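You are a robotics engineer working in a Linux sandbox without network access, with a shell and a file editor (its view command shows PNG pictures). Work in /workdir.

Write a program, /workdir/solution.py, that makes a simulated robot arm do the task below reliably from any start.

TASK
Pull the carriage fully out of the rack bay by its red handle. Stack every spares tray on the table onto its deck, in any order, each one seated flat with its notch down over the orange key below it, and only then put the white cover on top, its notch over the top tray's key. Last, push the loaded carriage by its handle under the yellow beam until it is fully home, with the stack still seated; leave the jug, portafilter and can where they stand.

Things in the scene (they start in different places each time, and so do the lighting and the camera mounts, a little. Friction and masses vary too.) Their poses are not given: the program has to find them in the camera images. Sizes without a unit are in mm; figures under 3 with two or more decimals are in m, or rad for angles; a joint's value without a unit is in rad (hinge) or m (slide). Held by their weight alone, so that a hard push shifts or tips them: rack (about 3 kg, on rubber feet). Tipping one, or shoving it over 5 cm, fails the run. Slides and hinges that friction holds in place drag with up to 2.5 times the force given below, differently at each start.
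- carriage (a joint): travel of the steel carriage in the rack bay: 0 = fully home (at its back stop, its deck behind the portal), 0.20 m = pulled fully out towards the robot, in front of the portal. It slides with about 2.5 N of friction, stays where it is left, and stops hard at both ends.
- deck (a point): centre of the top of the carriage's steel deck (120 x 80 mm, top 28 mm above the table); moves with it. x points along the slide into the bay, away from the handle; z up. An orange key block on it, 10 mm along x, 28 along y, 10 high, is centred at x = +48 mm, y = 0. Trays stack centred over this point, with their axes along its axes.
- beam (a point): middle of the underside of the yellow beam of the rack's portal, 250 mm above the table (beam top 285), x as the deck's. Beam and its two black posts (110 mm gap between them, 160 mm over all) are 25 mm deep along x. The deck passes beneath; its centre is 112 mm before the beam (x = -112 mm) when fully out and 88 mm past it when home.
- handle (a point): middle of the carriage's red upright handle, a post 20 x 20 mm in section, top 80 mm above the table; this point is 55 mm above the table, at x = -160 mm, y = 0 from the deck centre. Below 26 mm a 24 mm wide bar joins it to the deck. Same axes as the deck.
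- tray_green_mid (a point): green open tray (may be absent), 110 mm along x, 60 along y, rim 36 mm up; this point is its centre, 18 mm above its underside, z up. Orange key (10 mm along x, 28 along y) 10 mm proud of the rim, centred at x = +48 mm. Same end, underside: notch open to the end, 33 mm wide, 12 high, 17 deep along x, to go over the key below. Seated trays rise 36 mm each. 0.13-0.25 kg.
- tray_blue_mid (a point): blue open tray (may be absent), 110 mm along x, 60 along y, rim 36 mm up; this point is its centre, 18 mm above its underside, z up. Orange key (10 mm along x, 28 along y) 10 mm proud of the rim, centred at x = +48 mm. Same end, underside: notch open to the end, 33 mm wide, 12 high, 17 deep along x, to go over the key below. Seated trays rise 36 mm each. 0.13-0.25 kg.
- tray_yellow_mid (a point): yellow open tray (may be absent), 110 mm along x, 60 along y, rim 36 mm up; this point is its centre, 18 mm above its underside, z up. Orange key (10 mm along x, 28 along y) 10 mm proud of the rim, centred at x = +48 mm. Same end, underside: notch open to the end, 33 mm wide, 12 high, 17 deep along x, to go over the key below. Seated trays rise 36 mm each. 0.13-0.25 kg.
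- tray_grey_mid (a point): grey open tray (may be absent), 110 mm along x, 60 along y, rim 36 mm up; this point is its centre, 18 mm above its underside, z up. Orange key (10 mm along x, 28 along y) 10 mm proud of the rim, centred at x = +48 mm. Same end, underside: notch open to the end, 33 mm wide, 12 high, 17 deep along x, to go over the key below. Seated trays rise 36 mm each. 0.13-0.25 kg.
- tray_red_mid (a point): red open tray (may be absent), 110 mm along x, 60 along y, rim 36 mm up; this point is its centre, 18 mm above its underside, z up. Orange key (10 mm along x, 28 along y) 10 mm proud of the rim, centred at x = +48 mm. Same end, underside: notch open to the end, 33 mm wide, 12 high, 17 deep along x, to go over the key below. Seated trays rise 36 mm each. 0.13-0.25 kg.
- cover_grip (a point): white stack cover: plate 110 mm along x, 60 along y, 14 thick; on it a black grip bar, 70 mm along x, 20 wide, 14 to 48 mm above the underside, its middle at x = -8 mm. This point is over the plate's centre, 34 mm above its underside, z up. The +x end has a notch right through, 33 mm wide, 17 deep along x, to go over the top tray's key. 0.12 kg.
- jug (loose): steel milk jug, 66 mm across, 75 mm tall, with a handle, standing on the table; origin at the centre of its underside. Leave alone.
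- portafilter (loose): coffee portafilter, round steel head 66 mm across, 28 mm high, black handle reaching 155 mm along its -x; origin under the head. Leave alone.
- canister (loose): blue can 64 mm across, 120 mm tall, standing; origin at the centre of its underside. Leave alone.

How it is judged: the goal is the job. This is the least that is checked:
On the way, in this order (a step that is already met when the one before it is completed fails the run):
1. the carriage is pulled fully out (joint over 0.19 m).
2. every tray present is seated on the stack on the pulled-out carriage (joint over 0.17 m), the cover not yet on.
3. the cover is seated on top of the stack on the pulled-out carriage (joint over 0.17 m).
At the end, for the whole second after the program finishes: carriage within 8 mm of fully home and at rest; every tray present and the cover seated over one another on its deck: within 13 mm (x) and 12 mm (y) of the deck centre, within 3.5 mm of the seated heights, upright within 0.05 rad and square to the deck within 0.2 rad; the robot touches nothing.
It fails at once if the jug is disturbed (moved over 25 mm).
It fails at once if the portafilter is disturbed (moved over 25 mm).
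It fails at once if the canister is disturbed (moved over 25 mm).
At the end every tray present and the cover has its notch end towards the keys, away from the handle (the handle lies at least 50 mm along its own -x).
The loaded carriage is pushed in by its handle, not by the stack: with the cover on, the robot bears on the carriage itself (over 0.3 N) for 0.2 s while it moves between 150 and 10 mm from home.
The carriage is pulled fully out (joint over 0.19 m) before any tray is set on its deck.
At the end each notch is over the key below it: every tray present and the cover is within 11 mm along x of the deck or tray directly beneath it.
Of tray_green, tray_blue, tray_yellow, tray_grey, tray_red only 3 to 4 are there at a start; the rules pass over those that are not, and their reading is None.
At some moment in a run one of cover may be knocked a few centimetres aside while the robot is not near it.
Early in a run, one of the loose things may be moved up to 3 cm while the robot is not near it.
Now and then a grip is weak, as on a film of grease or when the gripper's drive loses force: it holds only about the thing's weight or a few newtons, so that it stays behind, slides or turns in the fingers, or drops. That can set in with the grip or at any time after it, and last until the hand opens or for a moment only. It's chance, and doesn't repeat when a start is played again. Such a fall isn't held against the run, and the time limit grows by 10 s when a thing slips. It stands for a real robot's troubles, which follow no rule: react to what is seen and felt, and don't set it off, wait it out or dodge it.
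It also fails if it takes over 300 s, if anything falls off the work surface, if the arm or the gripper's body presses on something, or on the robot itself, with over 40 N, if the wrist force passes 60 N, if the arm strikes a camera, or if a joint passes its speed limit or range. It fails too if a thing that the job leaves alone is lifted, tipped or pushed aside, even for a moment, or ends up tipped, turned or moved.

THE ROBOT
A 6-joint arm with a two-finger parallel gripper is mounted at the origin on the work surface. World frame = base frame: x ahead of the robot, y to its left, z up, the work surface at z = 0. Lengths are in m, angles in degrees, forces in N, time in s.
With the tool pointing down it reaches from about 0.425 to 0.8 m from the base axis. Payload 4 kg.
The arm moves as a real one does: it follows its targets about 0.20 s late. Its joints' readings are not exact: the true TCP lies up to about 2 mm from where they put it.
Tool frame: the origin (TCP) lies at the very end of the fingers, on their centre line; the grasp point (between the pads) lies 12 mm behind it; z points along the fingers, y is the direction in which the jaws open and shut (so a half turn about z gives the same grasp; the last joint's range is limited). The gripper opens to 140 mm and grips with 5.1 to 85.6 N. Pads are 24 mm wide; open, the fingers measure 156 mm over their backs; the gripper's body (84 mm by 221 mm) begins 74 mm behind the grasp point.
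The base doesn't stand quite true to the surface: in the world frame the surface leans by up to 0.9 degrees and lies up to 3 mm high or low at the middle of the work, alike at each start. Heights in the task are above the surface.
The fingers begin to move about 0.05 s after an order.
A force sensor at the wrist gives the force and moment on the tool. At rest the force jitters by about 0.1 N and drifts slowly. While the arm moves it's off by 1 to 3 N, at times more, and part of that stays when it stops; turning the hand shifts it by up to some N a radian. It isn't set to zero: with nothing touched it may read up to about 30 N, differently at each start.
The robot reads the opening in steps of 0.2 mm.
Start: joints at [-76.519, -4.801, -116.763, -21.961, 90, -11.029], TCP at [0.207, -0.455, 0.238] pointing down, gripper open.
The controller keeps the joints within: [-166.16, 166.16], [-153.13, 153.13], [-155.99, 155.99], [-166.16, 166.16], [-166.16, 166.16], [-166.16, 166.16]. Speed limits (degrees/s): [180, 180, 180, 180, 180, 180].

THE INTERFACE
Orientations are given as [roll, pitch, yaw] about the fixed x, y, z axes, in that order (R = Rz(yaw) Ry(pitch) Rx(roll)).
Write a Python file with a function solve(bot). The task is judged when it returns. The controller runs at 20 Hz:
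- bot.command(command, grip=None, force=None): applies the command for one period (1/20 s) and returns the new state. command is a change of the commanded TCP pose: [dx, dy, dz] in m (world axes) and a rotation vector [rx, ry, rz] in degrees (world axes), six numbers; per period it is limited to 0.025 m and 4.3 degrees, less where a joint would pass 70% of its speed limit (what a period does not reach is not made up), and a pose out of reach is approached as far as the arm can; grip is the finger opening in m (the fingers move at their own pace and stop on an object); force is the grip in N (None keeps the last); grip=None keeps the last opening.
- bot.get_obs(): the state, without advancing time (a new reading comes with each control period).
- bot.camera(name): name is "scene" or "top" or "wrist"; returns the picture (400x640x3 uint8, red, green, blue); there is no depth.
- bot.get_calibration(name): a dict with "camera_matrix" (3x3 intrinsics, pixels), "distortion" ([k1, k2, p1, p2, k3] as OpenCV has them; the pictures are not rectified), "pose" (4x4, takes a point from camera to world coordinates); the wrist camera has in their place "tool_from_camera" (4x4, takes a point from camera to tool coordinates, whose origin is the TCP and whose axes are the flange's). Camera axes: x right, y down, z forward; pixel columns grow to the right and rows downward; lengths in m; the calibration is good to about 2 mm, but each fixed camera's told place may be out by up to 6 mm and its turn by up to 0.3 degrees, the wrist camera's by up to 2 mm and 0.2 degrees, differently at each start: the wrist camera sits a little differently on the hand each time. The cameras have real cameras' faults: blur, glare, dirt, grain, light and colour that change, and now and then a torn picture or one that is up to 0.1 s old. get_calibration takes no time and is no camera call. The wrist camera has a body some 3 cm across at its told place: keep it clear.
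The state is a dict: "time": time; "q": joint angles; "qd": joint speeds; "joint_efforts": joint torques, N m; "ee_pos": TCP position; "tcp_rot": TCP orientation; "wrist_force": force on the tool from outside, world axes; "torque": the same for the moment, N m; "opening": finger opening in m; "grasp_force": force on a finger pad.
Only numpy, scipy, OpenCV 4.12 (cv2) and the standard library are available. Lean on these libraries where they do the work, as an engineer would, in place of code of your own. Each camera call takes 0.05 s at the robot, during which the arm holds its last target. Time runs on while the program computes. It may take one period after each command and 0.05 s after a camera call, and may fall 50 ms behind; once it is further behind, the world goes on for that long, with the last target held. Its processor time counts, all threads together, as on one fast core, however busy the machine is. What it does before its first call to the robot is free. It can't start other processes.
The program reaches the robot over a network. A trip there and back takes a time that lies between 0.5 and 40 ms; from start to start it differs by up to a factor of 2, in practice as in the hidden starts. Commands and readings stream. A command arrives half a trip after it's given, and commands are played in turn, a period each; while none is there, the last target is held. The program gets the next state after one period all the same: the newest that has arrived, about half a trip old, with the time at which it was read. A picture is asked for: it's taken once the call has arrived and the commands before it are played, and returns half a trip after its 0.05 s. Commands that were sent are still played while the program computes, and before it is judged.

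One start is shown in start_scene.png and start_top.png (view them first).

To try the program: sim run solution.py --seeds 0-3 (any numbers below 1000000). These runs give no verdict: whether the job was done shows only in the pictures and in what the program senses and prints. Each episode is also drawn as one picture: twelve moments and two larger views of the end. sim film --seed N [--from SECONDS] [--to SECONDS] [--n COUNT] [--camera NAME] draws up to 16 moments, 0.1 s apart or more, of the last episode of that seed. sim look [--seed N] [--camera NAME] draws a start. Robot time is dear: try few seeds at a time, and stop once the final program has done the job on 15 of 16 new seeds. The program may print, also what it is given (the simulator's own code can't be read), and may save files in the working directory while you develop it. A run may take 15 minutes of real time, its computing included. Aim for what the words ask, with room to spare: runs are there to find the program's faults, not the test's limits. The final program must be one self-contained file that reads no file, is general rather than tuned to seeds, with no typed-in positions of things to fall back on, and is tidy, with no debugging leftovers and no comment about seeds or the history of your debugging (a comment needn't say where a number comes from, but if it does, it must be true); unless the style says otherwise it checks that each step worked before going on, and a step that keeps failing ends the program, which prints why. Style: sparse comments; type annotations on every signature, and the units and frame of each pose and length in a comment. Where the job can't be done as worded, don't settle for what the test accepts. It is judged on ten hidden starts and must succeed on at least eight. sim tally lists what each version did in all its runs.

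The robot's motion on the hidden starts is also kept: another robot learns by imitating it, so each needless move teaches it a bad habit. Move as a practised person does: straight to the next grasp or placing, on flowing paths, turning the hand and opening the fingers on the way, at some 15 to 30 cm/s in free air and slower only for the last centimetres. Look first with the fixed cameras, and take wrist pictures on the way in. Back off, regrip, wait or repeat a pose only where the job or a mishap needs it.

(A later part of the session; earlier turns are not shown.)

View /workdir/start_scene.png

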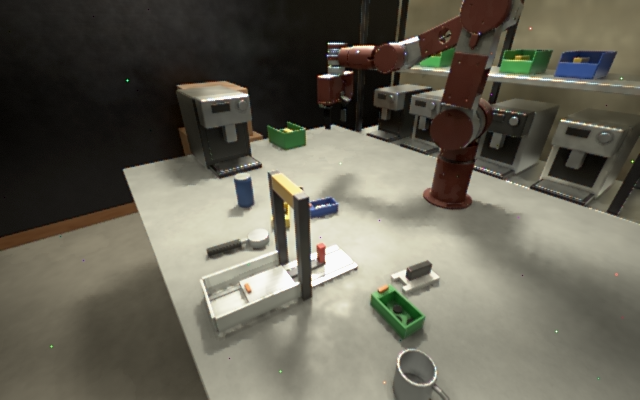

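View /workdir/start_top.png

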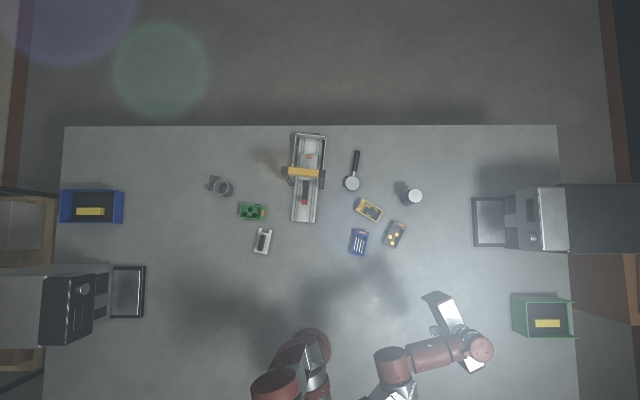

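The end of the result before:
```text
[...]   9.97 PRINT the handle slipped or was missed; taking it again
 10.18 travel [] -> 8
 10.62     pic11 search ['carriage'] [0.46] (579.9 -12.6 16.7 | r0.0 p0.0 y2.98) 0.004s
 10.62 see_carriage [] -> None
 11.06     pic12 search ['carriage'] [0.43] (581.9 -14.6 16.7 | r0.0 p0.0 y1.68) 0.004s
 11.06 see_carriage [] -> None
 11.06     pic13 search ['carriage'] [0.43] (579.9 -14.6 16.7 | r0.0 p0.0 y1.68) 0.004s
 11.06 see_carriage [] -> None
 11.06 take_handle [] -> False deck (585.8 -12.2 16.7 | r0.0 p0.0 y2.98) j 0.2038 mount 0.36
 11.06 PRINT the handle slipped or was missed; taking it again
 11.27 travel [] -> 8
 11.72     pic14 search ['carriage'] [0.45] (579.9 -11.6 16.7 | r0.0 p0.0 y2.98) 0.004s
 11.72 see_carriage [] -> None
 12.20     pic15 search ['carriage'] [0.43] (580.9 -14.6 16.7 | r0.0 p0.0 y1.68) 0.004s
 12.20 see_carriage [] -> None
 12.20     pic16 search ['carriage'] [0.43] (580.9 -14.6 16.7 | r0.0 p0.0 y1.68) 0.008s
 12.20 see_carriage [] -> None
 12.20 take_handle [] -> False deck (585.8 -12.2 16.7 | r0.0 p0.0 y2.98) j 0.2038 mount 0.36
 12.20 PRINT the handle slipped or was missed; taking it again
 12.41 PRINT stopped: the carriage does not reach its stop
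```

```bash
cd /workdir; cat > dev/show.py <<'E'
import sys,pickle;sys.path.insert(0,'/workdir')
import numpy as np,cv2,solution as S
d=pickle.load(open(f'runs/s{sys.argv[1]}.pkl','rb'));c=d['cal']['wrist']
ids=[int(a) for a in sys.argv[2:]] or [i for i,p in enumerate(d['pics']) if p[0]=='wrist'];B=[]
M={**S.MODELS,'carriage':S.CARRIAGE}
for i in ids:
    n,im,a,b,_=d['pics'][i]
    if n=='wrist': im=cv2.undistort(im,c['camera_matrix'],c['distortion'])
    im=np.clip(im*(110/np.median(im[:300])),0,255).astype('u1')[...,::-1].copy()
    fs=[f for f in d['fits'] if f[0]==i and f[2] in M]
    for f in fs[-1:]:
        r=S.apply(f[5]@f[3],M[f[2]].edges[:,::3]).reshape(-1,3)
        for u in r[:,:2]/r[:,2:]: cv2.circle(im,tuple(u.round().astype(int)),0,(255,0,255),-1)
    if len(ids)>6: im=im[:320,160:480].copy()
    cv2.putText(im,f'{i} t{a["time"]:.1f} '+' '.join(f'{f[4]:.2f}' for f in fs),(5,15),0,.5,(0,255,255),1);B.append(im)
w=6 if len(ids)>6 else 3
while len(B)%w: B.append(B[0]*0)
cv2.imwrite('m.png',np.vstack([np.hstack(B[i:i+w]) for i in range(0,len(B),w)]))
E
cat > dev/tr.py <<'E'
import sys,pickle,numpy as np
np.set_printoptions(precision=1,suppress=True,linewidth=200,floatmode='fixed')
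d=pickle.load(open(f'runs/s{sys.argv[1]}.pkl','rb'));a,b=map(float,sys.argv[2:4]);k=int(sys.argv[4]) if len(sys.argv)>4 else 1
f0=d['log'][0][2]['wrist_force'];t0=d['log'][0][2]['torque']
for c,g,o,t in [l for l in d['log'] if a<=l[2]['time']<=b][::k]:
    print(f"{o['time']:.2f}",o['ee_pos']*1e3,'lead',(t[:3]+c[:3]-o['ee_pos'])*1e3,'F',o['wrist_force']-f0,'T',(o['torque']-t0)*100,f"op {o['opening']*1e3:.1f} gf {o['grasp_force']:.1f}")
E
python3 dev/show.py 3 3 4 5; python3 dev/tr.py 3 3.3 8.1 2;python3 dev/tr.py 3 7.2 7.8; python3 -c "
import pickle
d=pickle.load(open('runs/s3.pkl','rb'))
for p in d['pics'][3:6]: print(p[2]['time'],p[2]['ee_pos'],p[3]['time'],p[3]['ee_pos'])"
```

View /workdir/m.png

```text
3.34 [575.1 -49.5 186.3] lead [ 24.8  27.3 -36.8] F [-0.1 -0.2 -0.4] T [ 9.8 27.7 -1.7] op 56.1 gf 0.0
3.44 [588.2 -34.4 169.3] lead [ 13.0  13.7 -36.5] F [-0.3  1.1  0.2] T [10.8 26.4 -1.4] op 56.1 gf 0.0
3.62 [598.3 -22.0 137.9] lead [  3.1   1.3 -22.3] F [ 0.4  0.1 -0.9] T [ 5.2 30.8 -3.1] op 56.1 gf 0.0
3.73 [599.9 -20.3 127.4] lead [  3.5   0.4 -30.8] F [-0.1  0.5  0.6] T [ 4.3 32.8 -3.4] op 56.1 gf 0.0
3.83 [602.3 -19.7 116.3] lead [  5.8   1.5 -37.9] F [-0.0  0.1  0.8] T [ 1.6 33.3 -3.9] op 56.1 gf 0.0
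3.92 [604.4 -18.6  98.9] lead [  9.3   2.4 -33.3] F [-0.1  0.4  0.6] T [ 1.4 36.6 -3.7] op 56.1 gf 0.0
4.03 [607.9 -17.0  81.9] lead [ 11.3   2.8 -25.8] F [-0.2 -0.4 -0.5] T [ 1.6 37.4 -3.8] op 56.1 gf 0.0
4.12 [612.7 -15.2  68.5] lead [ 12.1   2.9 -21.7] F [-0.1  0.1 -0.4] T [ 1.8 36.3 -4.5] op 56.1 gf 0.0
4.22 [618.2 -13.3  57.9] lead [ 11.3   2.7 -19.1] F [ 0.2  0.1 -0.1] T [ 1.8 35.1 -4.0] op 56.1 gf 0.0
4.33 [623.5 -11.3  48.3] lead [  8.1   1.5 -12.9] F [ 0.1 -0.1 -0.6] T [ 2.5 34.0 -2.9] op 56.1 gf 0.0
4.42 [627.4  -9.7  40.5] lead [ 4.4 -0.1 -5.3] F [-0.0  0.4 -0.6] T [ 3.3 33.2 -2.6] op 56.1 gf 0.0
4.53 [629.9  -9.3  37.0] lead [ 1.8 -0.5 -1.8] F [-0.2  0.2 -0.2] T [ 2.2 34.8 -3.2] op 56.1 gf 0.0
4.62 [631.4  -9.4  36.4] lead [ 0.3 -0.4 -1.3] F [-0.4  0.2  0.0] T [ 1.9 34.5 -3.4] op 54.3 gf 0.0
4.72 [632.0  -9.6  36.2] lead [-0.3 -0.2 -1.1] F [-0.4  0.2 -0.1] T [ 1.6 34.5 -3.3] op 37.1 gf 0.0
4.83 [632.0 -12.8  36.1] lead [-0.3  3.0 -1.0] F [-0.5 -2.5 -0.2] T [-36.7  27.5 -28.2] op 20.0 gf 20.0
4.92 [632.0 -12.8  36.1] lead [-0.4  2.7 -1.0] F [-3.0 -4.6  1.7] T [-94.8  82.0 -44.1] op 20.0 gf 19.9
5.03 [632.0 -12.8  36.1] lead [-2.1  2.4 -1.0] F [-3.1 -5.7  1.8] T [-121.1   85.0  -50.8] op 20.0 gf 19.9
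5.12 [632.0 -12.8  36.1] lead [-8.3  1.9 -0.9] F [ 0.8 -5.9 -0.1] T [-128.6   13.6  -53.2] op 20.0 gf 20.0
5.22 [630.1 -12.8  36.2] lead [-17.7   1.1  -1.1] F [ 6.9 -6.1 -4.9] T [-126.2  -95.0  -53.7] op 20.0 gf 20.0
5.33 [624.1 -13.0  36.1] lead [-26.0   0.3  -1.3] F [ 7.8 -5.1 -5.5] T [-120.4 -119.6  -50.7] op 20.0 gf 20.0
5.42 [614.1 -13.2  36.1] lead [-31.0  -0.5  -1.6] F [ 7.3 -3.7 -5.8] T [-103.7 -129.0  -47.8] op 20.0 gf 20.0
5.53 [601.4 -13.6  36.1] lead [-33.2  -1.1  -1.8] F [ 7.3 -2.9 -6.4] T [ -84.5 -137.3  -44.8] op 20.0 gf 20.1
5.62 [587.4 -13.9  36.1] lead [-34.2  -1.6  -2.1] F [ 7.3 -2.1 -6.1] T [ -64.6 -140.6  -38.2] op 20.0 gf 20.1
5.72 [573.0 -14.3  36.1] lead [-34.8  -2.1  -2.3] F [ 7.2 -1.2 -5.6] T [ -46.7 -151.6  -36.3] op 20.2 gf 20.1
5.83 [558.4 -14.7  36.0] lead [-35.1  -2.6  -2.6] F [ 7.1 -0.2 -6.0] T [ -23.3 -145.5  -32.0] op 20.2 gf 20.1
5.92 [543.7 -15.1  36.0] lead [-35.5  -3.0  -2.8] F [ 6.3  1.5 -5.8] T [  -5.5 -151.7  -27.1] op 20.2 gf 20.1
6.03 [529.1 -15.5  36.0] lead [-35.8  -3.3  -3.0] F [ 7.0  1.4 -5.8] T [  11.3 -168.6  -26.6] op 20.2 gf 20.1
6.12 [514.4 -15.9  36.0] lead [-36.1  -3.7  -3.2] F [ 7.2  2.0 -5.3] T [  30.2 -167.9  -26.2] op 20.2 gf 20.1
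6.22 [499.7 -16.3  36.0] lead [-36.3  -4.0  -3.4] F [ 6.5  3.6 -4.9] T [  46.2 -177.4  -22.5] op 20.2 gf 20.1
6.33 [485.1 -16.7  36.0] lead [-34.9  -4.1  -3.6] F [ 6.3  4.6 -4.0] T [  65.7 -176.4  -24.5] op 20.2 gf 20.1
6.42 [470.8 -17.7  36.0] lead [-29.5  -3.4  -3.8] F [ 6.7  3.4 -3.9] T [  54.2 -175.5  -22.7] op 20.2 gf 20.1
6.53 [458.5 -18.1  36.0] lead [-20.9  -3.1  -3.9] F [ 5.4  4.1 -3.1] T [  63.6 -173.0  -24.1] op 20.2 gf 20.1
6.62 [449.9 -18.3  36.0] lead [-14.1  -2.8  -4.0] F [ 5.7  4.8 -1.7] T [  68.8 -165.0  -24.0] op 20.2 gf 20.1
6.72 [445.0 -18.5  36.0] lead [-11.0  -2.6  -4.1] F [ 6.0  4.7 -1.4] T [  71.4 -167.1  -25.2] op 20.2 gf 20.1
6.83 [442.1 -18.5  36.0] lead [-9.9 -2.4 -4.1] F [ 5.8  4.4 -1.2] T [  69.7 -170.0  -25.6] op 20.2 gf 20.1
6.92 [439.9 -18.6  36.0] lead [-9.5 -2.3 -4.2] F [ 6.1  4.3 -0.6] T [  68.9 -170.5  -26.4] op 20.2 gf 20.1
7.03 [437.9 -18.7  36.0] lead [-9.4 -2.2 -4.2] F [ 6.1  3.9 -0.4] T [  65.2 -170.3  -27.0] op 20.2 gf 20.1
7.12 [436.1 -18.7  36.0] lead [-9.4 -2.1 -4.2] F [ 6.1  3.9 -0.7] T [  60.8 -171.0  -29.1] op 20.2 gf 20.1
7.22 [434.2 -18.8  36.0] lead [-9.4 -2.0 -4.2] F [ 6.3  3.8 -0.3] T [  58.4 -170.5  -29.6] op 20.2 gf 20.1
7.33 [432.4 -18.8  36.0] lead [-9.4 -1.9 -4.2] F [ 6.0  3.3 -0.2] T [  55.6 -169.1  -30.6] op 20.2 gf 20.1
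7.42 [430.8 -19.5  36.1] lead [-9.6 -1.3 -4.3] F [10.0  0.8 -5.1] T [   1.6 -260.4  -27.5] op 20.2 gf 20.1
7.53 [429.0 -19.9  36.1] lead [-9.6 -1.0 -4.6] F [10.4  0.0 -5.6] T [ -13.1 -261.1  -25.4] op 20.2 gf 20.1
7.62 [427.3 -20.1  36.1] lead [-7.9 -0.8 -4.8] F [10.4  0.0 -5.2] T [ -14.2 -265.0  -21.9] op 20.0 gf 20.0
7.72 [426.2 -20.2  36.1] lead [-6.8 -0.8 -5.0] F [ 9.9  0.0 -4.0] T [ -10.7 -253.6  -24.7] op 20.0 gf 20.0
7.83 [425.9 -20.2  36.1] lead [ 0.3 -0.4 -5.0] F [10.5  0.2 -3.5] T [  -9.2 -268.1  -22.6] op 20.0 gf 20.0
8.01 [427.8 -20.5  35.3] lead [-1.6 -0.1 -4.2] F [ 0.6 -0.7  0.5] T [-6.2 -7.2 -2.4] op 21.7 gf 0.0
7.22 [434.2 -18.8  36.0] lead [-9.4 -2.0 -4.2] F [ 6.3  3.8 -0.3] T [  58.4 -170.5  -29.6] op 20.2 gf 20.1
7.28 [433.3 -18.8  36.0] lead [-9.4 -2.0 -4.2] F [ 6.0  3.6 -0.4] T [  56.0 -170.1  -27.5] op 20.2 gf 20.1
7.33 [432.4 -18.8  36.0] lead [-9.4 -1.9 -4.2] F [ 6.0  3.3 -0.2] T [  55.6 -169.1  -30.6] op 20.2 gf 20.1
7.38 [431.7 -18.9  36.1] lead [-9.6 -1.8 -4.3] F [10.3  2.3 -4.9] T [  24.5 -263.8  -26.4] op 20.2 gf 20.1
7.42 [430.8 -19.5  36.1] lead [-9.6 -1.3 -4.3] F [10.0  0.8 -5.1] T [   1.6 -260.4  -27.5] op 20.2 gf 20.1
7.47 [429.9 -19.8  36.1] lead [-9.6 -1.0 -4.5] F [10.6  0.3 -5.7] T [ -10.6 -267.5  -21.5] op 20.2 gf 20.0
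7.53 [429.0 -19.9  36.1] lead [-9.6 -1.0 -4.6] F [10.4  0.0 -5.6] T [ -13.1 -261.1  -25.4] op 20.2 gf 20.1
7.58 [428.1 -20.0  36.1] lead [-8.7 -0.9 -4.7] F [10.4 -0.1 -5.4] T [ -14.9 -265.5  -22.2] op 20.2 gf 20.0
7.62 [427.3 -20.1  36.1] lead [-7.9 -0.8 -4.8] F [10.4  0.0 -5.2] T [ -14.2 -265.0  -21.9] op 20.0 gf 20.0
7.67 [426.6 -20.1  36.1] lead [-7.2 -0.8 -4.9] F [10.1 -0.1 -4.5] T [ -14.1 -261.3  -25.8] op 20.0 gf 20.1
7.72 [426.2 -20.2  36.1] lead [-6.8 -0.8 -5.0] F [ 9.9  0.0 -4.0] T [ -10.7 -253.6  -24.7] op 20.0 gf 20.0
7.78 [426.0 -20.2  36.1] lead [-3.2 -0.6 -5.0] F [10.6 -0.1 -4.3] T [ -12.6 -270.4  -23.2] op 20.0 gf 20.0
3.4917 [ 0.59270568 -0.02911878  0.16066489] 3.575 [ 0.59728442 -0.02373155  0.1464107 ]
7.825 [ 0.42591849 -0.0201973   0.03608906] 7.9083 [ 0.42597427 -0.02027058  0.03584459]
8.5583 [ 0.42669478 -0.02024644  0.05446073] 8.6333 [ 0.42675658 -0.02004634  0.06387789]
```

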